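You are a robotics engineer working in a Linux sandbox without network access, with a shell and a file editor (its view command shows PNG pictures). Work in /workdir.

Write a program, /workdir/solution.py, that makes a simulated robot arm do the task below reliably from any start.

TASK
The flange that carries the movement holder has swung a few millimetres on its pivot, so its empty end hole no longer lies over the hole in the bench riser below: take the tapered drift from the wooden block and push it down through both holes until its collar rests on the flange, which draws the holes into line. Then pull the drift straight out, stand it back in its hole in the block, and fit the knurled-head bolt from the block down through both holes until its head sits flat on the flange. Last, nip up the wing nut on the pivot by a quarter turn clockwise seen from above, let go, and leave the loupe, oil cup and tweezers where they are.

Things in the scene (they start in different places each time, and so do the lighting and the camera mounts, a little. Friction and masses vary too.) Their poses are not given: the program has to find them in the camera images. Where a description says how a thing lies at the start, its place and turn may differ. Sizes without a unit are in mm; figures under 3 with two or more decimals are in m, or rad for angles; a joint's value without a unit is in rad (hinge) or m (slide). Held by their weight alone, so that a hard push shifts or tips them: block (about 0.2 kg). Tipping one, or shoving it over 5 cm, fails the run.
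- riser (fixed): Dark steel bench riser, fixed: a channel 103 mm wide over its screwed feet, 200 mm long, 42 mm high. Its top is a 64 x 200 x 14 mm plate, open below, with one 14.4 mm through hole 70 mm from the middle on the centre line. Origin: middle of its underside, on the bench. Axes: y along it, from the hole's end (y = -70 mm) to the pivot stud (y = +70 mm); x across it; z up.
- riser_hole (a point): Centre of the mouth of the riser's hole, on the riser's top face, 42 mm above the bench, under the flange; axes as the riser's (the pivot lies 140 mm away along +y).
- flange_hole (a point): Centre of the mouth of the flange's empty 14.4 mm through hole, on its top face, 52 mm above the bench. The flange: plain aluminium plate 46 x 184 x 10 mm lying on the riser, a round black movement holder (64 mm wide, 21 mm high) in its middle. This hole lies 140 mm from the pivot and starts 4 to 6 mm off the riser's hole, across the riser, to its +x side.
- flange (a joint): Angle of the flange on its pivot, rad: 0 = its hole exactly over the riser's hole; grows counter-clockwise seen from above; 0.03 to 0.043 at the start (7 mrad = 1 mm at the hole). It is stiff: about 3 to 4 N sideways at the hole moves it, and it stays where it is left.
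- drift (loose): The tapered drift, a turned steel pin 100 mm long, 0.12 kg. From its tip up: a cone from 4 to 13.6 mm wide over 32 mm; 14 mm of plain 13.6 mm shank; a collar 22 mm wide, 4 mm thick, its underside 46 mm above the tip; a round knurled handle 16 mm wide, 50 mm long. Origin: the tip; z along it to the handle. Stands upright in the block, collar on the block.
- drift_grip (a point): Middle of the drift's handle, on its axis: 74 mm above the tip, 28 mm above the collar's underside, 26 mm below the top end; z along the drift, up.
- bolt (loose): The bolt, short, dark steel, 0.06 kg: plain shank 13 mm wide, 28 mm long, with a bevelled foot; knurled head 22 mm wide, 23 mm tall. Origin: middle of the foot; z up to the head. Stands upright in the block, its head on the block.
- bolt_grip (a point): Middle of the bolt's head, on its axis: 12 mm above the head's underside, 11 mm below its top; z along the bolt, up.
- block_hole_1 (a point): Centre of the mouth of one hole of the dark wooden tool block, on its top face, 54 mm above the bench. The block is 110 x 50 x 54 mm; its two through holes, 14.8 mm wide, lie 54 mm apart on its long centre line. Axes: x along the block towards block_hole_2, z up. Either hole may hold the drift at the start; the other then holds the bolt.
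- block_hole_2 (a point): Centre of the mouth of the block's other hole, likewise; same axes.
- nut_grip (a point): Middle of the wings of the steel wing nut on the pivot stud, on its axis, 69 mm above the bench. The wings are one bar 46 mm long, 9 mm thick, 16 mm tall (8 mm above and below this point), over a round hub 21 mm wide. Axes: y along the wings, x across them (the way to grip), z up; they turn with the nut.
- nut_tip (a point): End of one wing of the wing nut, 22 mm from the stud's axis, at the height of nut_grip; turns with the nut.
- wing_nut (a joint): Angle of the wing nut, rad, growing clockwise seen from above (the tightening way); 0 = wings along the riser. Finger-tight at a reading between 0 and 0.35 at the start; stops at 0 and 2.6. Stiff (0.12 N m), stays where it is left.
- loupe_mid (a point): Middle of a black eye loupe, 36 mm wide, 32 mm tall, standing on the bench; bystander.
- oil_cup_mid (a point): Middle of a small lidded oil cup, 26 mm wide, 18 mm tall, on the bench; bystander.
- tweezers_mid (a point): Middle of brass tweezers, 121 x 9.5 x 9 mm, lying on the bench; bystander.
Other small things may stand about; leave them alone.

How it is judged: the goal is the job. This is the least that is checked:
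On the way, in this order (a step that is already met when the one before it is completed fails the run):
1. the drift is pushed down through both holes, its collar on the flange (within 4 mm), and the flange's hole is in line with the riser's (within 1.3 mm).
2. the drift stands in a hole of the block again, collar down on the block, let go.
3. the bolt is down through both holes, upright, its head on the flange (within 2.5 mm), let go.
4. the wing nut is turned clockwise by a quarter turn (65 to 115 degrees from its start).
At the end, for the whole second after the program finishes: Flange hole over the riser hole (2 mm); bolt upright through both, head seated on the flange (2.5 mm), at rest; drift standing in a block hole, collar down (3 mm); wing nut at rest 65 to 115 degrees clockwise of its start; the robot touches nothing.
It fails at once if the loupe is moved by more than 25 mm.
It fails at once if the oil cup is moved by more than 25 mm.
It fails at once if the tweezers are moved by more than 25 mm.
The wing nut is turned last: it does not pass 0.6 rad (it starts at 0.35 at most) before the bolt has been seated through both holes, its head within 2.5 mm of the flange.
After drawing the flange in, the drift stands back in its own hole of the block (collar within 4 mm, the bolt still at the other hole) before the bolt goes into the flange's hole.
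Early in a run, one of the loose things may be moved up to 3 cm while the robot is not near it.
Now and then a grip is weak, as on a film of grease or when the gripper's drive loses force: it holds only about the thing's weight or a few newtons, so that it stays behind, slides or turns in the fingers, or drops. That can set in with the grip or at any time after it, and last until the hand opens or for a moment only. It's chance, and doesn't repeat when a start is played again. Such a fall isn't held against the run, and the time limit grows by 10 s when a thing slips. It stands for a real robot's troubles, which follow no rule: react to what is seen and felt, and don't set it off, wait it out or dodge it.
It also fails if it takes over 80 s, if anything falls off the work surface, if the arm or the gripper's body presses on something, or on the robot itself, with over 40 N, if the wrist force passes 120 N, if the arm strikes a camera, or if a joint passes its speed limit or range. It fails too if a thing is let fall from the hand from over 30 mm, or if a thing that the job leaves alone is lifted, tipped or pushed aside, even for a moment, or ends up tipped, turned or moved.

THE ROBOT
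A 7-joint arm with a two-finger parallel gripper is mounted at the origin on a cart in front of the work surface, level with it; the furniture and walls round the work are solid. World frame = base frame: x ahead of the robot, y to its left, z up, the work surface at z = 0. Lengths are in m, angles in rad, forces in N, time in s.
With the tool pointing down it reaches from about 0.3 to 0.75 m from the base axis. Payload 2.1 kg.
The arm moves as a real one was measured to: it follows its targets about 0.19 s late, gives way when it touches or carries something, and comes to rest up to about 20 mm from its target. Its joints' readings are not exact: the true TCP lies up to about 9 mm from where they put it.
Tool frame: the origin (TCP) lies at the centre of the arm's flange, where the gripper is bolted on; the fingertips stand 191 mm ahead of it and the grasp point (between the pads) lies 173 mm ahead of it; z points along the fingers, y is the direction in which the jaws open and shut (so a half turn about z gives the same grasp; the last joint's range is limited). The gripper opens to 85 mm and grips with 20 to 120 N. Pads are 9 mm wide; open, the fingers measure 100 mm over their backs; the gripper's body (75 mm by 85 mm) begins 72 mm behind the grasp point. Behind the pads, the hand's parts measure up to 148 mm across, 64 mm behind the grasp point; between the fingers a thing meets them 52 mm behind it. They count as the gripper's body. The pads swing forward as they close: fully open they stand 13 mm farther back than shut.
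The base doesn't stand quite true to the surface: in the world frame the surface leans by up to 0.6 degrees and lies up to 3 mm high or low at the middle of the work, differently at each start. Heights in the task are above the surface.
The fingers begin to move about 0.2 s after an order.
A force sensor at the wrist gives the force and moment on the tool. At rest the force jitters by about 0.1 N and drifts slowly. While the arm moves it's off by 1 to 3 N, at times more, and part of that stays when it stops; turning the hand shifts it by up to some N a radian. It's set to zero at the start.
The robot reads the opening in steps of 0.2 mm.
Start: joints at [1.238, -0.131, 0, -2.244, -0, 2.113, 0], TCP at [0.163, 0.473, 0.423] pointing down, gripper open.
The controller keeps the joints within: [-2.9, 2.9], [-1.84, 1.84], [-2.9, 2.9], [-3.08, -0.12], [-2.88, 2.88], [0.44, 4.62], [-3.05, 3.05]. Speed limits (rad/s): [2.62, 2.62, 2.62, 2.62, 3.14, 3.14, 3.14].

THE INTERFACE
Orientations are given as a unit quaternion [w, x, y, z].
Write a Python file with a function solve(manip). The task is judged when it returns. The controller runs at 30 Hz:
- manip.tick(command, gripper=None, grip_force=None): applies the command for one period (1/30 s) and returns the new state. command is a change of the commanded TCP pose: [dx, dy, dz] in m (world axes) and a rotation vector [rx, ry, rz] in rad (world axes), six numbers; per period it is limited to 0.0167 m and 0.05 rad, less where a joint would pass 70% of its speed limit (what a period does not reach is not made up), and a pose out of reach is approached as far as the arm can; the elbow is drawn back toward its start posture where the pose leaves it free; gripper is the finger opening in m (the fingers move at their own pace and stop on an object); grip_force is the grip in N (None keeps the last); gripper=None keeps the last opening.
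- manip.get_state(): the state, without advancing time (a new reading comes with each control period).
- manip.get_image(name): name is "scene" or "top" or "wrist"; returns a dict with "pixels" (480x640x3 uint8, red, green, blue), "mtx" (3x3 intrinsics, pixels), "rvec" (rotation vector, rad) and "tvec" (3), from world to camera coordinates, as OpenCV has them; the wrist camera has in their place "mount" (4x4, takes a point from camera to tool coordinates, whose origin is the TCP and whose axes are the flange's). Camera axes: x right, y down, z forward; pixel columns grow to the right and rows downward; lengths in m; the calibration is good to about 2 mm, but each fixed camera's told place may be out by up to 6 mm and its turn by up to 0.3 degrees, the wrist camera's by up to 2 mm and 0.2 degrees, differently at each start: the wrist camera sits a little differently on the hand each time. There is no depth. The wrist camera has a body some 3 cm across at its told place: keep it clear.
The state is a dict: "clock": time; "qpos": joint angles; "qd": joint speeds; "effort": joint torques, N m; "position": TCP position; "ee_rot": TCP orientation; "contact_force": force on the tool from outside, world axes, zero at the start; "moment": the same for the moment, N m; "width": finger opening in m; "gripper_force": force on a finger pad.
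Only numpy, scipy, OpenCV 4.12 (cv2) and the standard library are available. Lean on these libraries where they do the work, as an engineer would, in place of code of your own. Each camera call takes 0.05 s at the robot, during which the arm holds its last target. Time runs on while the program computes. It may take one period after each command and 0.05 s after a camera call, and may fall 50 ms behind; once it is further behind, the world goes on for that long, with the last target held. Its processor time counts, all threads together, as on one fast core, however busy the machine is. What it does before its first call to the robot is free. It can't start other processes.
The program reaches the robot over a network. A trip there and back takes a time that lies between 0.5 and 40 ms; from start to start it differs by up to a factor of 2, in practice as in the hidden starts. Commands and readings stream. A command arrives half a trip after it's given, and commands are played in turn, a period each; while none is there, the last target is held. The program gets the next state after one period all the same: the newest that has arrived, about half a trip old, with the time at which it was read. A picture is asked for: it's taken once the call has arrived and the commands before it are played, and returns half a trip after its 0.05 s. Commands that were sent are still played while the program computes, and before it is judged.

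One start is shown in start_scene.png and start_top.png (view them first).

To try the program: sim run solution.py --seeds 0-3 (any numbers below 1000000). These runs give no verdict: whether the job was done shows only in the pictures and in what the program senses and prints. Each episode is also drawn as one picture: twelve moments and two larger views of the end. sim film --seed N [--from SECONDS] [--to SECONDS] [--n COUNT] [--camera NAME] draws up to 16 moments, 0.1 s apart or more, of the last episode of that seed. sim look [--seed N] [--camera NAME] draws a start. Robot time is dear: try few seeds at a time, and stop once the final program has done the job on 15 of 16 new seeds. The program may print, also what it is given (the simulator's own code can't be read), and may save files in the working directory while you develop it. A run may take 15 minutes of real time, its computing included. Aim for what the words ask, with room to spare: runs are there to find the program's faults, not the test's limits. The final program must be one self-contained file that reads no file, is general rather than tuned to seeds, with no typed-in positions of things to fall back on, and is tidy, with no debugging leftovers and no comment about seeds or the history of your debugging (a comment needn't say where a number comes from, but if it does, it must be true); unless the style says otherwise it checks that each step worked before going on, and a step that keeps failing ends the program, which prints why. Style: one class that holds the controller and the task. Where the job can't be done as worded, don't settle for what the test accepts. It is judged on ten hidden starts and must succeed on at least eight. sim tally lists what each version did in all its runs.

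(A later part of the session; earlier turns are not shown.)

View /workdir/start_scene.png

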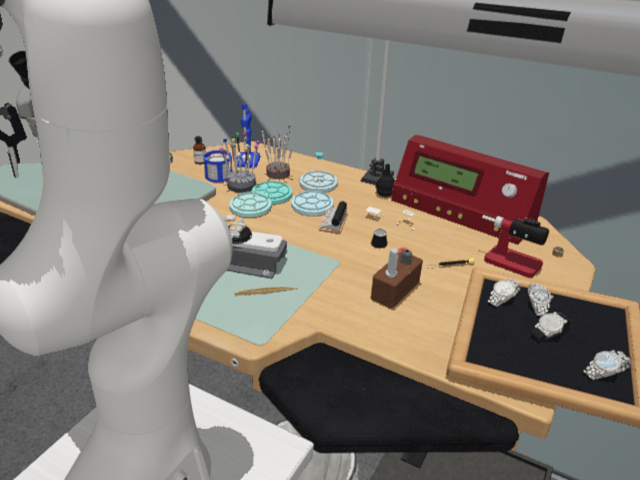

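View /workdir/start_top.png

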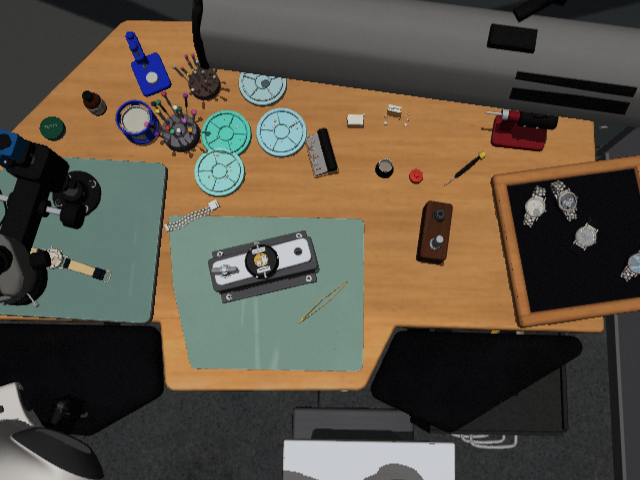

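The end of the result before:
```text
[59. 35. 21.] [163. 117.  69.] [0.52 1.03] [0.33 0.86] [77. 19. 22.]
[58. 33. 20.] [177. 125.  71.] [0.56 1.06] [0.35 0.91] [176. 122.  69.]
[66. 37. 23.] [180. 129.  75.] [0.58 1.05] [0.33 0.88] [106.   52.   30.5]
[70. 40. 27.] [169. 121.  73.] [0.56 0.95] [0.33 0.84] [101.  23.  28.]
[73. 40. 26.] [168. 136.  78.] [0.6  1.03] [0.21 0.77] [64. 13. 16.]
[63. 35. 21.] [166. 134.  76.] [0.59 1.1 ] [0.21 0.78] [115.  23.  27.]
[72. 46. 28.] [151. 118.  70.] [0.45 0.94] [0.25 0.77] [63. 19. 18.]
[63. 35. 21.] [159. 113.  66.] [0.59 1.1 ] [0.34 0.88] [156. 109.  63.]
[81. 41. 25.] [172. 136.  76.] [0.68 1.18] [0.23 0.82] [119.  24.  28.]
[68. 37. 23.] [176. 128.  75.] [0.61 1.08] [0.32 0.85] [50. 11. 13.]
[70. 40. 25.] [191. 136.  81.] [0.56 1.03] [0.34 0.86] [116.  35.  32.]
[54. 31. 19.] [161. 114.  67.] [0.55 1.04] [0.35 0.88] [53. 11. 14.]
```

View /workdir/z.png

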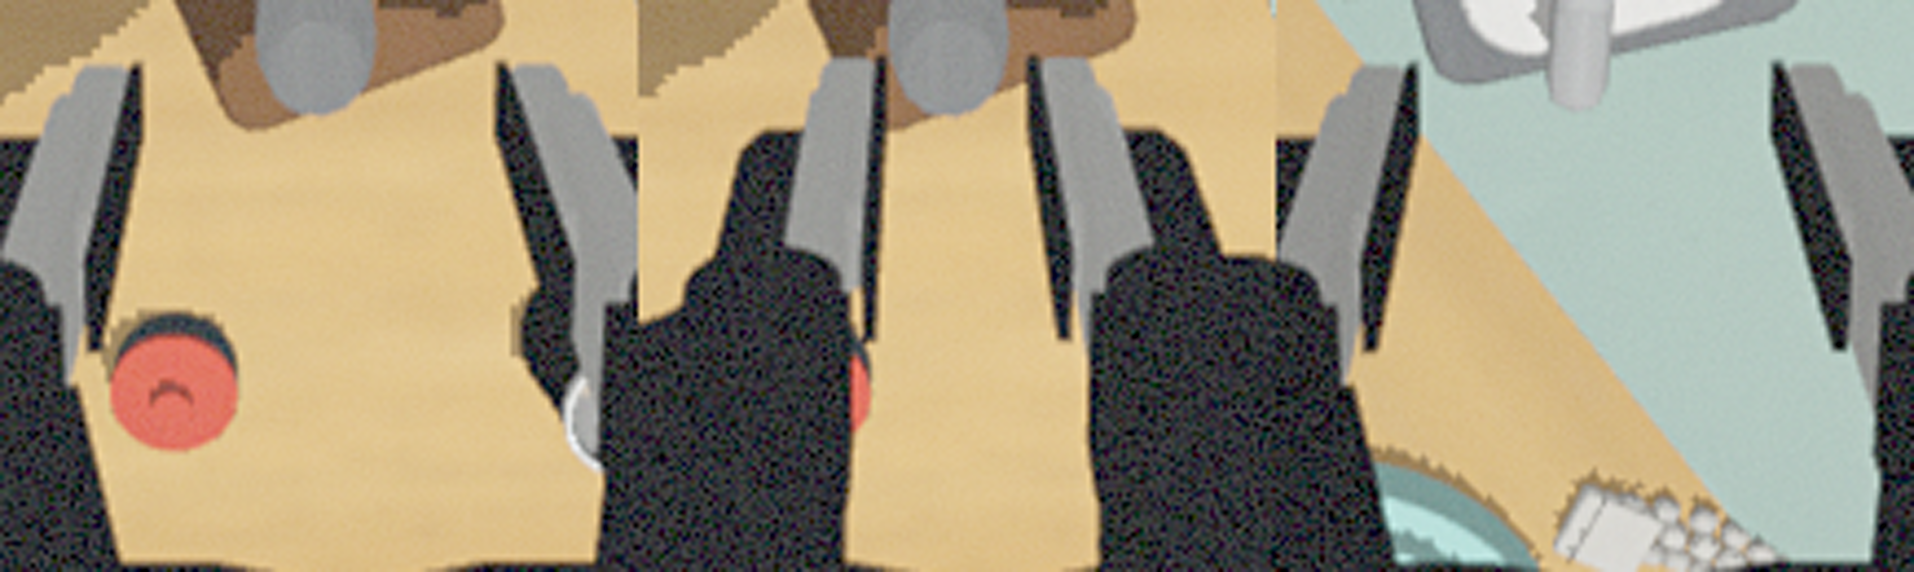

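```bash
cd /workdir; cat > solution.py <<'E'
"""Draw a flange into line with a tapered drift, bolt it, and nip up the wing nut.

The top camera finds the riser and the block roughly. The wrist camera then fits
the outlines of the parts from close by. A friction-compensating servo holds the
hand on its path, and all work in holes is guarded by the wrist force.

Poses are 4x4 matrices with z up. The hand's origin is the grasp point (jaws along
y), a pin's the underside of its collar or head, the block's and the flange's the
middle of the top face.
"""
from collections import deque
from types import SimpleNamespace

import cv2
import numpy as np
from scipy.optimize import least_squares
from scipy.spatial.transform import Rotation

DT = 1 / 30
MM = 1e-3
inv = np.linalg.inv
norm = np.linalg.norm


# ---------------------------------------------------------------- geometry

def pose(position=(0, 0, 0), turn=(0, 0, 0)):
    T = np.eye(4)
    T[:3, :3] = cv2.Rodrigues(np.array(turn, float))[0]
    T[:3, 3] = position
    return T


def upright(position, yaw):
    return pose(position, (0, 0, yaw))


def yaw_of(T):
    return np.arctan2(T[1, 0], T[0, 0])


def apply(T, points):
    return np.asarray(points) @ T[:3, :3].T + T[:3, 3]


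def difference(A, B):
    """Shift and rotation vector, in world axes, that take B to A."""
    return np.r_[A[:3, 3] - B[:3, 3], Rotation.from_matrix(A[:3, :3] @ B[:3, :3].T).as_rotvec()]


def displaced(T, change):
    moved = pose(turn=change[3:]) @ T
    moved[:3, 3] = T[:3, 3] + change[:3]
    return moved


def nearest_grip(yaw, wanted):
    """Of the yaws a half turn apart, the one nearest to the wanted one."""
    return wanted + (yaw - wanted + np.pi / 2) % np.pi - np.pi / 2


def turned(*profile):
    """Vertices of a convex solid of revolution, from (radius, height) pairs in mm."""
    a = np.linspace(0, 2 * np.pi, 32, endpoint=False)
    return MM * np.vstack([np.c_[r * np.cos(a), r * np.sin(a), np.full(32, z)] for r, z in profile])


def slab(size_x, size_y, low, high, corner=0.0):
    """Vertices of a box with rounded upright edges, from sizes in mm."""
    a = np.linspace(0, np.pi / 2, 5 if corner else 1)
    arc = np.c_[size_x / 2 - corner * (1 - np.cos(a)), size_y / 2 - corner * (1 - np.sin(a))]
    rim = np.vstack([arc * s for s in ((1, 1), (-1, 1), (-1, -1), (1, -1))])
    return MM * np.vstack([np.c_[rim, np.full(len(rim), z)] for z in (low, high)])


# ---------------------------------------------------------------- the parts

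# Weights on log(red, green, blue) that make a part stand out from what is behind it.
BROWN = np.array([1.0, -1.25, 0.0])
STEEL = np.array([-0.5, 0.0, 0.5])
BRIGHT = np.full(3, 0.15)
DARK = -BRIGHT

BLOCK_HEIGHT = 54 * MM
BLOCK = slab(110, 50, -54, 0, 6)
FLANGE_HEIGHT = 52 * MM
FLANGE = slab(46, 184, -10, 0, 10)
HOLDER = turned((32, 0), (32, 14))
HOLDER_CLAMPS = slab(84, 34, 10, 24)
FLANGE_HOLE = pose((0, -70 * MM, 0))
PIVOT = pose((0, 70 * MM, 0))
WINGS = slab(9, 46, 9, 25, 3)
NUT_SWEEP = turned((24, 9), (24, 25), (13, 0))
NUT_GRIP_HEIGHT = 29.5 * MM

# The block's x axis is taken to point from the bolt's hole to the drift's.
DRIFT = SimpleNamespace(
    name="drift", width=16 * MM, length=46 * MM, height=54 * MM, grip_height=25 * MM, weight=1.2,
    home=pose((27 * MM, 0, 0)),
    head=[turned((11, 0), (11, 4)), turned((8, 4), (8, 53), (7, 54))],
    shank=[turned((2, -46), (6.8, -14), (6.8, 0))])
BOLT = SimpleNamespace(
    name="bolt", width=22 * MM, length=28 * MM, height=23 * MM, grip_height=21 * MM, weight=0.6,
    home=pose((-27 * MM, 0, 0)),
    head=[turned((11, 0), (11, 21), (9, 23))],
    shank=[turned((5, -28), (6.5, -26.5), (6.5, 0))])


# ---------------------------------------------------------------- the robot

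HAND_IN_TOOL = pose((0, 0, 173 * MM), (np.pi, 0, 0))
TOOL_IN_HAND = inv(HAND_IN_TOOL)
OPEN = 40 * MM
GRIP_FORCE = 80
HOVER = 42 * MM         # grasp point above the top of a thing while looking at it
CLEARANCE = 12 * MM     # a carried pin's tip above the hole's mouth

# Modified Denavit-Hartenberg parameters: a, d, alpha.
LINKS = [(0, 0.333, 0), (0, 0, -np.pi / 2), (0, 0.316, np.pi / 2), (0.0825, 0, np.pi / 2),
         (-0.0825, 0.384, -np.pi / 2), (0, 0, np.pi / 2), (0.088, 0.107, np.pi / 2)]

# Model of the arm's own impedance control, its inertia and its joint friction.
TOOL_STIFFNESS = np.diag([400, 400, 400, 15, 15, 15.0])
TOOL_DAMPING = np.diag([37, 37, 37, 2, 2, 2.0])
JOINT_STIFFNESS = np.diag([40, 30, 50, 25, 35, 25, 10.0])
JOINT_DAMPING = np.diag([4, 6, 5, 5, 3, 2, 1.0])
TOOL_MASS = 4.5
JOINT_INERTIA = np.diag([0.38, 0.84, 0.28, 0.11, 0.1, 0.05, 0.08])
FRICTION = np.array([1.05, 1.17, 0.75, 0.95, 0.85, 0.73, 0.55])
TORQUE_BIAS = np.array([-0.5, -0.95, 0.35, 0.72, -0.15, -0.19, 0.03])

# Joint error and joint speed at which friction is made up for in full.
FULL_ERROR = np.array([5.5, 2.7, 5.5, 2.7, 5.0, 5.0, 15.0]) * 1e-3
FULL_SPEED = 0.005


def jacobian(joints):
    T, frames = np.eye(4), []
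    for (a, d, alpha), angle in zip(LINKS, joints):
        c, s, ca, sa = np.cos(angle), np.sin(angle), np.cos(alpha), np.sin(alpha)
        T = T @ [[c, -s, 0, a], [s * ca, c * ca, -sa, -d * sa], [s * sa, c * sa, ca, d * ca], [0, 0, 0, 1]]
        frames.append(T)
    axes, origins = np.array(frames)[:, :3, 2], np.array(frames)[:, :3, 3]
    return np.hstack([np.cross(axes, T[:3, 3] - origins), axes]).T


def hand_pose(state):
    turn = Rotation.from_quat(state["ee_rot"], scalar_first=True).as_rotvec()
    return pose(state["position"], turn) @ HAND_IN_TOOL


def paired(solid, offset):
    return [solid + (0, offset, 0), solid - (0, offset, 0)]


def gripper_solids(width):
    """The fingers and their links, in the hand's frame."""
    return (paired(slab(11, 9, -18.5, 25), width / 2 + 4 * MM)
            + paired(slab(30, 120, 14, 60), width / 2 + 66 * MM)
            + [slab(80, 200, 60, 70)])


# ---------------------------------------------------------------- vision

def project(view, points):
    p = apply(view.to_camera, points) @ view.matrix.T
    return p[..., :2] / p[..., 2:]


def sample(image, where):
    where = where.astype(np.float32)
    return cv2.remap(image, where[..., 0], where[..., 1], cv2.INTER_LINEAR).astype(np.float32)


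def brownness(colours):
    red, green = colours[..., 0] + 2, colours[..., 1] + 2
    hue = np.log(red / green)
    return np.clip((hue - 0.3) / 0.2, 0, 1) * (hue < 1.0) * (red > 22) * (red < 145)


def brightness(colours):
    return np.log(colours.min(axis=-1) + 20)


def block_pattern(x, y):
    """Weights for where the block should be brown, and for where it should not."""
    outside = np.maximum(abs(x) - 55, abs(y) - 25)
    return (outside < 0) & (np.hypot(abs(x) - 27, y) > 12), (outside > 2) & (outside < 14)


def flange_pattern(x, y):
    """Weights for where the flange should be bright, and for where it should be dark."""
    outside = np.maximum(abs(x) - 23, abs(y) - 92)
    middle, hole = np.hypot(x, y), np.hypot(x, y + 70)
    plate = (outside < 0) & (middle > 36) & (hole > 9) & (np.hypot(x / 2, (y - 70) / 5) > 5)
    rim = (outside > 2) & (outside < 9) & (middle > 40)
    return plate, rim + 1.0 * ((middle > 18) & (middle < 31)) + 3.0 * (hole < 6)


def match_pattern(view, feature, pattern, size, centre, radius, yaws):
    """Find a pattern on the level plane through `centre`; return its pose and its score."""
    cell = 3 * MM

    def grid(half):
        ticks = np.arange(-round(half / cell), round(half / cell) + 1) * cell
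        return np.meshgrid(ticks, ticks)

    x, y = grid(radius + size)
    plane = centre + np.dstack([x, y, 0 * x])
    seen = feature(sample(cv2.GaussianBlur(view.pixels, (3, 3), 0), project(view, plane))).astype(np.float32)
    x, y = grid(size)
    half = len(x) // 2
    best, best_score = None, -np.inf
    for yaw in yaws:
        c, s = np.cos(yaw) / MM, np.sin(yaw) / MM
        high, low = pattern(c * x + s * y, c * y - s * x)
        kernel = (high / high.sum() - low / low.sum()).astype(np.float32)
        _, score, _, (column, row) = cv2.minMaxLoc(cv2.matchTemplate(seen, kernel, cv2.TM_CCORR))
        if score > best_score:
            best, best_score = upright(plane[row + half, column + half], yaw), score
    return best, best_score


def outline(view, solid):
    """A convex solid's outline: its vertices, their pixels and its edges' outward normals."""
    pixels = project(view, solid)
    order = cv2.convexHull(pixels.astype(np.float32), returnPoints=False).ravel()
    edges = np.roll(pixels[order], -1, axis=0) - pixels[order]
    normals = edges[:, ::-1] * (1, -1) / (norm(edges, axis=1, keepdims=True) + 1e-9)
    return solid[order], pixels[order], normals


def visible_outline(view, solids, covers):
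    """Evenly spaced points, with normals, on the joint outline of solids where nothing covers it."""
    own = [outline(view, solid) for solid in solids]
    points, normals = [], []
    for shape in own:
        vertices, corners, outward = shape
        run = np.r_[0, np.cumsum(norm(np.roll(corners, -1, axis=0) - corners, axis=1))]
        along = np.arange(0, run[-1], max(2.0, run[-1] / 150))
        on_edge = np.column_stack([np.interp(along, run, np.r_[c, c[0]]) for c in vertices.T])
        pixels = project(view, on_edge)
        keep = np.all((pixels > 4) & (pixels < np.array(view.pixels.shape[1::-1]) - 5), axis=1)
        for (_, c, n), margin in [(o, 0.3) for o in own if o is not shape] + [(o, 2.5) for o in covers]:
            keep &= (pixels @ n.T - np.sum(c * n, axis=1)).max(axis=1) > margin
        points.append(on_edge[keep])
        normals.append(outward[np.searchsorted(run, along[keep], side="right") - 1])
    return np.vstack(points), np.vstack(normals)


def find_edges(view, pixels, normals, colour, reach):
    """Offset along each normal to the best edge within reach (pixels), and its contrast.

    With `colour` None, an edge counts whichever of its sides is the brighter.
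    """
    steps = np.arange(-reach - 3, reach + 3.1, 0.5)
    line = pixels[:, None] + steps[:, None] * normals[:, None]
    side = (normals[:, ::-1] * (1, -1))[:, None]
    profile = np.mean([sample(view.pixels, line + k * side) for k in (-1.5, -0.5, 0.5, 1.5)], axis=0)
    level = cv2.blur(np.log(profile + 6) @ (BRIGHT if colour is None else colour), (3, 1))
    contrast = level[:, 3:-9] - level[:, 9:-3]
    if colour is None:
        contrast = abs(contrast)
    best = np.argmax(contrast * (1 - 0.4 * (steps[6:-6] / reach) ** 2), axis=1)
    rows, near = np.arange(len(pixels))[:, None], best[:, None] + 6 + np.arange(-3, 4)
    slope = np.sum((profile[rows, near + 1] - profile[rows, near - 1]) ** 2, axis=-1) + 1e-6
    return np.sum(slope * steps[near], axis=1) / slope.sum(axis=1), contrast[rows[:, 0], best]


def fit_outlines(view, guess, layers, spread, reaches, covers=(), covering=()):
    """Fit a pose to the picture; return it and the share of each layer's outline found.

    layers: (solids, colour) from back to front, in the frame of the pose.
    spread: how far the guess may be off along (mm) and about (mrad) its own axes.
    reaches: search width in pixels for each round.
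    covers, covering: solids in the way, in the world's frame and in that of the pose.
    """
    spread = np.array(spread) * 1e-3
    fixed = [outline(view, solid) for solid in covers]
    x = np.zeros(6)

    def at(x):
        return guess @ pose(x[:3] * spread[:3], x[3:] * spread[3:])

    for reach in reaches:
        T = at(x)
        hidden = fixed + [outline(view, apply(T, solid)) for solid in covering]
        nudged = [at(x + 0.01 * unit) @ inv(T) for unit in np.eye(6)]
        found = []
        for solids, colour in reversed(layers):
            solids = [apply(T, solid) for solid in solids]
            points, normals = visible_outline(view, solids, hidden)
            hidden = hidden + [outline(view, solid) for solid in solids]
            if len(points) == 0:
                found.insert(0, (np.zeros((0, 6)), np.zeros(0), 1))
                continue
            pixels = project(view, points)
            offsets, contrast = find_edges(view, pixels, normals, colour, reach)
            slopes = np.column_stack([np.sum((project(view, apply(N, points)) - pixels) * normals, axis=1)
                                      for N in nudged]) / 0.01
            clear = contrast > 0.04
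            found.insert(0, (slopes[clear], offsets[clear] + slopes[clear] @ x, len(points)))
        A = np.vstack([f[0] for f in found] + [np.eye(6) * 0.25] * 4)
        b = np.concatenate([f[1] for f in found] + [np.zeros(24)])
        x = least_squares(lambda x: A @ x - b, x, jac=lambda x: A.copy(), loss="cauchy",
                          f_scale=0.25 * reach, max_nfev=12).x
    return at(x), [np.sum(abs(slopes @ x - offsets) < 1.0) / count for slopes, offsets, count in found]


# ---------------------------------------------------------------- the job

class FlangeFitter:
    """The controller and the task. A step that keeps failing raises RuntimeError."""

    def __init__(self, manip):
        self.manip = manip
        self.state = manip.get_state()
        self.goal = hand_pose(self.state)
        self.commanded = self.goal @ TOOL_IN_HAND
        self.recent_goals = deque([self.commanded] * 5, maxlen=5)
        self.recent_forces = deque([np.zeros(3)], maxlen=8)
        self.force_zero = np.zeros(3)
        self.trim = np.zeros(7)
        self.jaws = OPEN
        self.camera_shift = np.eye(4)
        self.block = self.flange = None
        self.held = self.in_hand = None

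    def say(self, text):
        print(f"{self.state['clock']:5.1f} s  {text}")

    # ------------------------------------------------------------ servo

    @property
    def hand(self):
        return hand_pose(self.state)

    @property
    def force(self):
        return np.mean(list(self.recent_forces)[-3:], axis=0) - self.force_zero

    def zero_force(self):
        self.force_zero = np.mean(self.recent_forces, axis=0)

    def tick(self, touching=False):
        """Serve self.goal for one period, with the torques the arm needs turned into an offset."""
        self.recent_goals.append(self.goal @ TOOL_IN_HAND)
        due, after_due, before_last, last, goal = self.recent_goals
        J = jacobian(self.state["qpos"])
        to_joints = np.linalg.pinv(J)
        stiffness = J.T @ TOOL_STIFFNESS @ J + JOINT_STIFFNESS
        damping = J.T @ TOOL_DAMPING @ J + JOINT_DAMPING
        inertia = TOOL_MASS * J[:3].T @ J[:3] + JOINT_INERTIA

        advance = difference(goal, last)
        speed = to_joints @ advance / DT
        acceleration = (speed - to_joints @ difference(last, before_last) / DT) / DT
        miss = difference(due, self.hand @ TOOL_IN_HAND)
        error = to_joints @ miss
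        elbow_speed = self.state["qd"] - to_joints @ J @ self.state["qd"]
        speed_error = to_joints @ (difference(after_due, due) / DT - J @ self.state["qd"])
        sliding = (speed + 2 * elbow_speed) / FULL_SPEED + (error + 0.06 * speed_error) / FULL_ERROR
        if not touching and norm(advance[:3]) < 2 * MM:
            bound = np.repeat([1 * MM, 0.003], 3)
            self.trim += 0.6 * DT * stiffness @ to_joints @ np.clip(miss, -bound, bound)

        torque = (TORQUE_BIAS + self.trim + FRICTION * np.clip(sliding, -1, 1) + damping @ speed
                  + inertia @ acceleration + stiffness @ (0.4 * error + 0.06 * speed_error))
        if self.held:
            torque += J[2] * self.held.weight
        target = displaced(goal, J @ np.linalg.solve(stiffness, torque) - advance / 2)
        step = difference(target, self.commanded)
        step /= max(1, norm(step[:3]) / 0.016, norm(step[3:]) / 0.048, abs(to_joints @ step).max() / 0.055)
        self.commanded = displaced(self.commanded, step)
        self.state = self.manip.tick(step, gripper=self.jaws, grip_force=GRIP_FORCE)
        self.recent_forces.append(self.state["contact_force"])

    def wait(self, seconds):
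        for _ in range(round(seconds / DT)):
            self.tick()

    def settle(self, tolerance=1.0 * MM, timeout=1.0):
        """Wait until the hand is at rest at its goal."""
        trail = deque(maxlen=5)
        for _ in range(round(timeout / DT)):
            self.tick()
            trail.append(self.hand[:3, 3])
            still = len(trail) == 5 and np.ptp(trail, axis=0).max() < 0.3 * tolerance
            if still and norm(trail[-1] - self.goal[:3, 3]) < tolerance:
                return

    def move(self, target, via=None):
        """Minimum-jerk move through free space, bent towards the point `via` if one is given."""
        start, change = self.goal, difference(target, self.goal)
        bend = np.zeros(3) if via is None else via - start[:3, 3] - change[:3] / 2
        distance = norm(change[:3]) + norm(bend) / 2
        duration = max(distance / 0.19, np.sqrt(distance / (0.1 if self.held else 0.14)),
                       norm(change[3:]) / 0.6, np.sqrt(norm(change[3:]) / 0.8), 0.2)
        for t in np.linspace(0, 1, round(duration / DT) + 1)[1:]:
            u = t ** 3 * (10 - 15 * t + 6 * t * t)
            self.goal = displaced(start, u * change + np.r_[2 * u * (1 - u) * bend, 0, 0, 0])
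            self.tick()

    def give_way(self):
        """Shift the goal with the sideways force on the tool."""
        side = self.force[:2]
        excess = max(0.0, 1 - 1.2 / (norm(side) + 1e-9))
        self.goal = displaced(self.goal, np.r_[1.2 * MM * DT * excess * side, 0, 0, 0, 0])

    def slide(self, height, speed, limit, end_speed=0.0):
        """Take the hand straight up or down, giving way sideways; False if `limit` N stops it."""
        sign = np.sign(height - self.goal[2, 3])
        rate = max(0.0, sign * (self.recent_goals[-1][2, 3] - self.recent_goals[-2][2, 3]) / DT)
        stalled = 0
        while (left := sign * (height - self.goal[2, 3])) > 0.1 * MM:
            load = max(0.0, -sign * self.force[2]) / limit
            stalled = stalled + 1 if load > 0.7 else 0
            if stalled > 4:
                return False
            rate = min(rate + 0.2 * DT, np.sqrt(end_speed ** 2 + 0.3 * left), speed * (1 - load), left / DT)
            self.goal = displaced(self.goal, np.array([0, 0, sign * rate * DT, 0, 0, 0]))
            self.give_way()
            self.tick(touching=True)
        return True

    def relax(self, seconds):
        """Stop pressing, and let sideways forces die away."""
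        start, rise = self.goal[2, 3], self.hand[2, 3] - self.goal[2, 3]
        for u in np.linspace(0, 1, round(seconds / DT)):
            self.goal[2, 3] = start + rise * min(1.0, 1.5 * u)
            self.give_way()
            self.tick(touching=True)

    def close_jaws(self):
        self.zero_force()
        self.jaws = 0.0
        for _ in range(20):
            self.give_way()
            self.tick(touching=True)

    def open_jaws(self):
        self.jaws, self.held = OPEN, None
        self.wait(0.5)

    # ------------------------------------------------------------ looking

    def fixed_view(self, name):
        image = self.manip.get_image(name)
        return SimpleNamespace(pixels=image["pixels"], matrix=image["mtx"],
                               to_camera=pose(image["tvec"], image["rvec"]))

    def wrist_view(self):
        self.settle()
        before = self.hand
        image = self.manip.get_image("wrist")
        self.state = self.manip.get_state()
        hand = displaced(before, difference(self.hand, before) / 2)
        covers = [apply(hand, solid) for solid in gripper_solids(self.state["width"])]
        camera = hand @ self.camera_shift @ TOOL_IN_HAND @ image["mount"]
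        return SimpleNamespace(pixels=image["pixels"], matrix=image["mtx"], to_camera=inv(camera),
                               hand=hand, covers=covers)

    def survey(self):
        """Find the flange and the block, roughly, in the top picture."""
        view = self.fixed_view("top")
        ahead = np.array([0.5, 0.0])
        finds = []
        for feature, pattern, size, height, turn in (
                (brightness, flange_pattern, 0.108, FLANGE_HEIGHT, 2 * np.pi),
                (brownness, block_pattern, 0.081, BLOCK_HEIGHT, np.pi)):
            rough, _ = match_pattern(view, feature, pattern, size, np.r_[ahead, height], 0.33,
                                     np.arange(0, turn, np.pi / 18))
            yaws = np.r_[yaw_of(rough) + np.linspace(-0.12, 0.12, 9), yaw_of(rough) + np.pi]
            found, score = match_pattern(view, feature, pattern, size, rough[:3, 3], 0.012, yaws)
            self.say(f"top {found[:3, 3].round(3)} {yaw_of(found):.2f} score {score:.2f}")
            if score < 0.3:
                raise RuntimeError("the flange or the block is not to be seen from above")
            finds.append(found)
        self.flange, self.block = finds
        drift, bolt = (sample(view.pixels, project(view, apply(self.block @ pin.home, turned(
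            (4, 20), (8, 4))))[None])[..., 2].mean() for pin in (DRIFT, BOLT))
        if bolt > drift:
            self.block = self.block @ upright((0, 0, 0), np.pi)

    def calibrate_camera(self):
        """Work out where the wrist camera really sits, from the open pads in its picture."""
        view = self.wrist_view()
        pads = paired(slab(9, 1, -16.6, 20.9), self.state["width"] / 2 + 0.5 * MM)
        seen, (share,) = fit_outlines(view, view.hand, [(pads, DARK)], (3, 3, 3, 0, 0, 0), (8, 4, 2, 2))
        self.say(f"pads {(inv(seen) @ view.hand)[:3, 3].round(4)} {share:.2f}")
        if share > 0.5:
            self.camera_shift = inv(seen) @ view.hand @ self.camera_shift

    def in_the_way(self, view):
        carried = self.held.head + self.held.shank if self.held else []
        return view.covers + [apply(view.hand @ self.in_hand, solid) for solid in carried]

    def see_block(self, view, pins):
        """Update the block's pose; `pins` are those that should be standing in it."""
        layers = [([BLOCK], BROWN)] + [([apply(pin.home, s) for s in pin.head], STEEL) for pin in pins]
        guess = upright(self.block[:3, 3], yaw_of(self.block))
        for _ in range(2):
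            found, shares = fit_outlines(view, guess, layers, (10, 10, 5, 8, 8, 100), (10, 5, 2, 2),
                                         self.in_the_way(view))
            self.say(f"block {found[:3, 3].round(4)} {yaw_of(found):.3f} {found[:2, 2].round(3)} {np.round(shares, 2)}")
            if shares[0] > 0.6:
                self.block = found
                return
            guess, _ = match_pattern(view, brownness, block_pattern, 0.081, self.block[:3, 3], 0.06,
                                     yaw_of(self.block) + np.linspace(-0.4, 0.4, 9))
        raise RuntimeError("the block is not to be seen")

    def see_flange(self, view, pin=None):
        """Update the flange's pose; `pin` is one that may be standing in its hole."""
        covering = [HOLDER_CLAMPS, apply(PIVOT, NUT_SWEEP)] + [apply(FLANGE_HOLE, s) for s in (pin.head if pin else [])]
        guess = upright(self.flange[:3, 3], yaw_of(self.flange))
        for _ in range(2):
            found, shares = fit_outlines(view, guess, [([FLANGE], BRIGHT), ([HOLDER], DARK)],
                                         (10, 10, 5, 8, 8, 50), (10, 5, 2, 2), self.in_the_way(view), covering)
            self.say(f"flange hole {(found @ FLANGE_HOLE)[:3, 3].round(4)} {yaw_of(found):.3f} {found[:2, 2].round(3)} {np.round(shares, 2)}")
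            if shares[0] > 0.55:
                self.flange = found
                return
            guess, _ = match_pattern(view, brightness, flange_pattern, 0.108, self.flange[:3, 3], 0.03,
                                     yaw_of(self.flange) + np.linspace(-0.06, 0.06, 5))
        raise RuntimeError("the flange is not to be seen")

    def see_standing(self, view, pin, mouth, colour):
        found, (share,) = fit_outlines(view, mouth, [(pin.head, colour)], (1, 1, 0.3, 5, 5, 0), (3, 2), view.covers)
        self.say(f"{pin.name} standing {(inv(mouth) @ found)[:3, 3].round(4)} {share:.2f}")
        return found

    def see_held(self, view, colour):
        pin = self.held
        found, (share,) = fit_outlines(view, view.hand @ self.in_hand, [(pin.head + pin.shank, colour)],
                                       (1, 1, 2, 5, 30, 0), (5, 3, 2), view.covers)
        grip = inv(view.hand) @ found
        self.say(f"{pin.name} held {grip[:3, 3].round(4)} {grip[:2, 2].round(3)} was {self.in_hand[:3, 3].round(4)} {share:.2f}")

    # ------------------------------------------------------------ pins

    def work_yaw(self, part):
        """The hand works square to a part, with its camera on the side of the robot's base."""
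        return nearest_grip(yaw_of(part), np.arctan2(part[1, 3], part[0, 3]))

    def above(self, point, height, yaw):
        return upright(point[:3, 3] + (0, 0, height), yaw)

    def pin_over(self, mouth, yaw, gap):
        """The hand's pose that puts the held pin's tip `gap` above a hole's mouth."""
        return self.above(mouth, self.held.length + gap, yaw) @ inv(self.in_hand)

    def take(self, pin):
        yaw = self.work_yaw(self.block)
        pins = [DRIFT, BOLT]
        for _ in range(3):
            hover = self.above(self.block @ pin.home, DRIFT.height + (HOVER if pin is DRIFT else 0.03), yaw)
            self.move(hover)
            view = self.wrist_view()
            self.see_block(view, pins)
            if norm((self.block @ pin.home)[:2, 3] - hover[:2, 3]) < 8 * MM:
                break
        standing = self.see_standing(view, pin, self.block @ pin.home, STEEL)
        self.move(self.above(standing, pin.height + 25 * MM, yaw))
        self.zero_force()
        self.slide(standing[2, 3] + pin.grip_height, 0.07, 10)
        self.settle(0.6 * MM)
        self.close_jaws()
        self.in_hand = pose(apply(inv(self.hand), standing[:3, 3]) * (1, 0, 1))
        self.held = pin
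        self.say(f"gripped {self.state['width']:.4f} {self.state['gripper_force']:.1f}")
        self.slide(self.goal[2, 3] + pin.length + CLEARANCE, 0.06, 15)
        view = self.wrist_view()
        if self.state["width"] < pin.width - 3 * MM:
            raise RuntimeError("lost it")
        self.see_held(view, STEEL)

    def insert(self, mouth, yaw, limit):
        pin = self.held
        self.move(self.pin_over(mouth, yaw, 4 * MM))
        self.settle(0.4 * MM)
        self.zero_force()
        seated = self.pin_over(mouth, yaw, -pin.length)[2, 3]
        if self.slide(seated + 5 * MM, 0.035, limit, 0.015):
            self.slide(seated - 30 * MM, 0.015, limit)
        at = (self.hand @ self.in_hand)[:3, 3]
        self.say(f"{pin.name} stopped at {(at - mouth[:3, 3]).round(4)} {at.round(4)} force {self.force.round(1)}")

    def shove(self, direction, force):
        for _ in range(45):
            if -self.force @ direction > force:
                break
            self.goal = displaced(self.goal, np.r_[direction * 6 * MM * DT, 0, 0, 0])
            self.tick(touching=True)
        self.say(f"shoved {(self.hand @ self.in_hand)[:3, 3].round(4)} {self.force.round(1)}")

    def carry(self, mouth, yaw, leaving):
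        """Carry the held pin between block and flange, square to the block so as to miss the other pin."""
        target = self.pin_over(mouth, yaw, CLEARANCE)
        across = self.block[:3, 1] * np.sign(self.block[:3, 1] @ (self.flange - self.block)[:3, 3])
        self.move(target, via=(self.goal if leaving else target)[:3, 3] + 0.07 * across * (1, 1, 0))

    def run(self):
        self.survey()
        yaw = self.work_yaw(self.flange)
        self.move(self.above(self.flange @ pose((0, -0.04, 0)), 0.11, yaw))
        self.calibrate_camera()
        self.see_flange(self.wrist_view())
        yaw = self.work_yaw(self.flange)

        self.take(DRIFT)
        self.carry(self.flange @ FLANGE_HOLE, yaw, True)
        view = self.wrist_view()
        self.see_flange(view)
        self.see_held(view, None)
        self.insert(self.flange @ FLANGE_HOLE @ pose((-3.5 * MM, 0, 0)), yaw, 12)
        self.relax(0.3)
        self.shove(-self.flange[:3, 0], 6)
        self.relax(0.6)
        self.say(f"relaxed {(self.hand @ self.in_hand)[:3, 3].round(4)} {self.force.round(1)}")
        self.flange = self.flange @ PIVOT @ upright((0, 0, 0), -0.036) @ inv(PIVOT)
        self.see_flange(self.wrist_view())
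        self.slide(self.goal[2, 3] + DRIFT.length + CLEARANCE, 0.05, 25)
        view = self.wrist_view()
        self.see_flange(view)
        self.see_held(view, None)
        self.carry(self.block @ DRIFT.home, self.work_yaw(self.block), False)
        view = self.wrist_view()
        self.see_block(view, [BOLT])
        self.see_held(view, STEEL)
        self.insert(self.block @ DRIFT.home, self.work_yaw(self.block), 7)
        self.relax(0.3)
        self.open_jaws()
        self.move(self.above(self.block @ DRIFT.home, DRIFT.height + 0.03, self.work_yaw(self.block)))

        self.take(BOLT)
        self.carry(self.flange @ FLANGE_HOLE, yaw, True)
        view = self.wrist_view()
        self.see_flange(view)
        self.see_held(view, DARK)
        self.insert(self.flange @ FLANGE_HOLE, yaw, 8)
        self.relax(0.3)
        self.open_jaws()
        self.move(self.above(self.flange @ FLANGE_HOLE, BOLT.height + HOVER, yaw))
        view = self.wrist_view()
        self.see_flange(view, BOLT)
        self.see_standing(view, BOLT, self.flange @ FLANGE_HOLE, DARK)

        yaw = yaw_of(self.flange) + np.pi / 2 - 0.175
        self.move(self.above(self.flange @ PIVOT, 0.07, yaw))
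        self.see_flange(self.wrist_view(), BOLT)
        self.move(self.above(self.flange @ PIVOT, 0.05, yaw))
        self.zero_force()
        self.slide((self.flange @ PIVOT)[2, 3] + NUT_GRIP_HEIGHT, 0.05, 10)
        self.settle(0.6 * MM)
        self.close_jaws()
        self.say(f"nut gripped {self.state['width']:.4f} {self.force.round(1)}")
        self.move(upright(self.goal[:3, 3], yaw - np.pi / 2))
        self.wait(0.2)
        self.say(f"nut turned {self.state['width']:.4f} {self.force.round(1)} {yaw - yaw_of(self.hand):.3f}")
        self.open_jaws()
        self.move(self.above(self.flange @ PIVOT, 0.07, yaw - np.pi / 2))
        self.see_flange(self.wrist_view(), BOLT)


def solve(manip):
    cv2.setNumThreads(1)
    fitter = FlangeFitter(manip)
    try:
        fitter.run()
    except RuntimeError as reason:
        fitter.say(f"Stopped: {reason}")
E
cat > wrap.txt <<'E'

import pickle, time, traceback, os
class Rec:
    def __init__(s,m): s.m=m; s.ev=[]; s.f=None
    def get_state(s):
        r=s.m.get_state(); s.ev.append(('state',r)); return r
    def get_image(s,n):
        r=s.m.get_image(n); s.ev.append(('image',r,n)); return r
    def tick(s,c,gripper=None,grip_force=None):
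        r=s.m.tick(c,gripper=gripper,grip_force=grip_force); s.ev.append(('tick',r,s.f.goal.copy(),s.f.force_zero.copy(),gripper)); return r
FITS=[]
_fit=fit_outlines
def fit_outlines(*a,**k):
    r=_fit(*a,**k); FITS.append((tuple(dict(vars(x)) if isinstance(x,SimpleNamespace) else x for x in a),k,r)); return r
_init=FlangeFitter.__init__
def __init(self,m): _init(self,m); m.f=self
FlangeFitter.__init__=__init
_solve=solve
def solve(manip):
    r=Rec(manip)
    try: _solve(r)
    except Exception: print(traceback.format_exc())
    finally:
        fn='d/r_%d.pkl'%(time.time()*10%1e7); print(fn)
        pickle.dump((r.ev,FITS),open(fn,'wb'))
E
cat > dev.sh <<'E'
cat solution.py wrap.txt > dev.py; sim run dev.py --seeds $1
E
cat > ov.py <<'E'
import cv2,numpy as np,pickle,sys,glob
from types import SimpleNamespace as NS
import solution as S
def draw(view,T,layers,covers=(),covering=(),W=480,H=360):
    hid=[S.outline(view,s) for s in list(covers)+[S.apply(T,c) for c in covering]];P=[]
    for solids,c in reversed(layers):
        solids=[S.apply(T,s) for s in solids];p,n=S.visible_outline(view,solids,hid);hid+=[S.outline(view,s) for s in solids];P.append(S.project(view,p))
    P=np.vstack(P)
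    if len(P)==0:P=np.array([[0,0],[640,480.]])
    lo,hi=P.min(0)-12,P.max(0)+12;z=min(W/(hi-lo)[0],H/(hi-lo)[1]);o=(lo+hi)/2-np.array([W,H])/2/z
    im=cv2.warpAffine((255*(view.pixels[...,::-1]/255.)**.7).astype(np.uint8),np.array([[z,0,-o[0]*z],[0,z,-o[1]*z]]),(W,H),flags=cv2.INTER_CUBIC)
    for p in (P-o)*z:cv2.circle(im,tuple((p*8).round().astype(int).tolist()),7,(0,0,255),-1,cv2.LINE_AA,3)
    return im
def sheet(ims,fn,n=4):
    ims=ims+[ims[0]*0]*(-len(ims)%n);cv2.imwrite(fn,np.vstack([np.hstack(ims[i:i+n]) for i in range(0,len(ims),n)]))
if __name__=='__main__':
    fn=sys.argv[1] if len(sys.argv)>1 and sys.argv[1]!='-' else sorted(glob.glob('d/r_*'))[-1]
    ev,F=pickle.load(open(fn,'rb'));ims=[]
    sel=[int(a) for a in sys.argv[2:]] or range(len(F))
    for i in sel:
        a,k,r=F[i];im=draw(NS(**a[0]),r[0],a[2],*a[5:7]);cv2.putText(im,'%d %s'%(i,np.round(r[1],2)),(3,15),0,.55,(255,0,0),2);ims.append(im)
    sheet(ims,'z.png')
E
cat > t0.py <<'E'
import cv2,numpy as np,pickle,glob,time
from types import SimpleNamespace as NS
import solution as S,ov
cv2.setNumThreads(1)
D=pickle.load(open(sorted(glob.glob('d/p0*'))[0],'rb'));L,I=pickle.load(open('d/p1.pkl','rb'))
class M:
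    st=D['s'];im=D['top']
    def get_state(s):return s.st
    def get_image(s,n):return s.im
m=M();f=S.FlangeFitter(m);f.settle=lambda:setattr(f,'state',m.st)
for i in [2,3,4,5,6,9,10,11,12,13,14,1]:
    m.im=dict(D['top'],pixels=np.ascontiguousarray(cv2.imread(f'pics/look_{i}.png')[...,::-1]));t=time.time();f.survey();print('  drift side',f.block[0,0]>0,time.time()-t)
ims=[];_f=S.fit_outlines
def fit(*a):
    t=time.time();r=_f(*a);print('   ms',int((time.time()-t)*1e3));ims.append(ov.draw(a[0],r[0],a[2],*a[5:7]));return r
S.fit_outlines=fit
def V(i):m.im,m.st=I[i];return f.wrist_view()
for i in (2,5,7):V(i);f.camera_shift=np.eye(4);f.calibrate_camera()
for i in (0,2,5,6,7):f.see_flange(V(i))
for i in (0,1,2):f.see_block(V(i),[S.DRIFT,S.BOLT])
for i in (0,2):
  for p in (S.DRIFT,S.BOLT):f.see_standing(V(i),p,f.block@p.home,S.STEEL)
ov.sheet(ims,'z.png')
E
OMP_NUM_THREADS=1 python3 t0.py
```

View /workdir/z.png

```text
  0.0 s  top [0.455 0.267 0.052] 0.41 score 0.87
  0.0 s  top [ 0.563 -0.141  0.054] 2.79 score 0.79
  drift side False 0.19559788703918457
  0.0 s  top [0.5   0.204 0.052] -0.26 score 0.88
  0.0 s  top [ 0.506 -0.147  0.054] 0.14 score 0.74
  drift side True 0.17103242874145508
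  0.0 s  top [0.539 0.141 0.052] 0.11 score 0.89
  0.0 s  top [ 0.569 -0.114  0.054] 2.85 score 0.84
  drift side False 0.16262578964233398
  0.0 s  top [0.458 0.189 0.052] -0.26 score 0.88
  0.0 s  top [ 0.518 -0.114  0.054] 0.06 score 0.85
  drift side True 0.17215228080749512
  0.0 s  top [0.476 0.222 0.052] -0.11 score 0.78
  0.0 s  top [ 0.506 -0.165  0.054] 0.41 score 0.79
  drift side True 0.17452502250671387
  0.0 s  top [0.521 0.135 0.052] -0.06 score 0.66
  0.0 s  top [ 0.581 -0.081  0.054] 2.82 score 0.55
  drift side True 0.15680670738220215
  0.0 s  top [0.536 0.093 0.052] -0.17 score 0.92
  0.0 s  top [ 0.458 -0.147  0.054] 0.00 score 0.81
  drift side False 0.14255881309509277
  0.0 s  top [0.443 0.219 0.052] 0.32 score 0.83
  0.0 s  top [ 0.494 -0.093  0.054] 0.00 score 0.89
  drift side True 0.12667632102966309
  0.0 s  top [0.572 0.12  0.052] 0.26 score 0.88
  0.0 s  top [ 0.476 -0.171  0.054] -0.06 score 0.82
  drift side False 0.14403176307678223
  0.0 s  top [0.539 0.144 0.052] -0.20 score 0.82
  0.0 s  top [ 0.569 -0.027  0.054] 0.41 score 0.79
  drift side False 0.18885087966918945
  0.0 s  top [0.524 0.135 0.052] -0.20 score 0.95
  0.0 s  top [ 0.551 -0.081  0.054] 0.00 score 0.69
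  drift side False 0.1875452995300293
  0.0 s  top [0.491 0.114 0.052] -0.35 score 1.00
  0.0 s  top [ 0.506 -0.06   0.054] 0.35 score 0.81
  drift side True 0.19235706329345703
   ms 26
  8.0 s  pads [ 0.0015 -0.0012 -0.0057] 0.77
   ms 26
 24.8 s  pads [ 0.0015 -0.0012 -0.0058] 0.79
   ms 24
 29.2 s  pads [ 0.0015 -0.0012 -0.0045] 0.84
   ms 38
  3.6 s  flange hole [0.4719 0.044  0.0563] -0.362 [0.005 0.236] [0.88 0.93]
   ms 28
  8.0 s  flange hole [0.4676 0.044  0.0553] -0.326 [0.044 0.142] [0.89 0.79]
   ms 24
 24.8 s  flange hole [0.4712 0.0432 0.0561] -0.312 [-0.003  0.004] [0.97 1.  ]
   ms 20
 26.7 s  flange hole [0.4691 0.0449 0.0573] -0.322 [0.    0.001] [0.84 0.  ]
   ms 20
 29.2 s  flange hole [0.4727 0.044  0.0533] -0.322 [0.038 0.118] [0.67 0.96]
   ms 28
  3.6 s  block [ 0.5171 -0.0681  0.052 ] 0.366 [-0.003 -0.004] [1.   0.   0.58]
   ms 28
  6.1 s  block [ 0.5116 -0.0664  0.0546] 0.366 [-0.005  0.007] [0.99 0.6  0.58]
   ms 29
  8.0 s  block [ 0.5111 -0.0655  0.0561] 0.370 [-0.044 -0.003] [0.99 0.97 0.77]
   ms 4
  3.6 s  drift standing [0. 0. 0.] 0.00
   ms 10
  3.6 s  bolt standing [ 0.0033 -0.0035 -0.    ] 0.41
   ms 8
  8.0 s  drift standing [ 0.0004 -0.0002 -0.0001] 0.97
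   ms 9
  8.0 s  bolt standing [ 0.0001 -0.0004 -0.0002] 0.91
```

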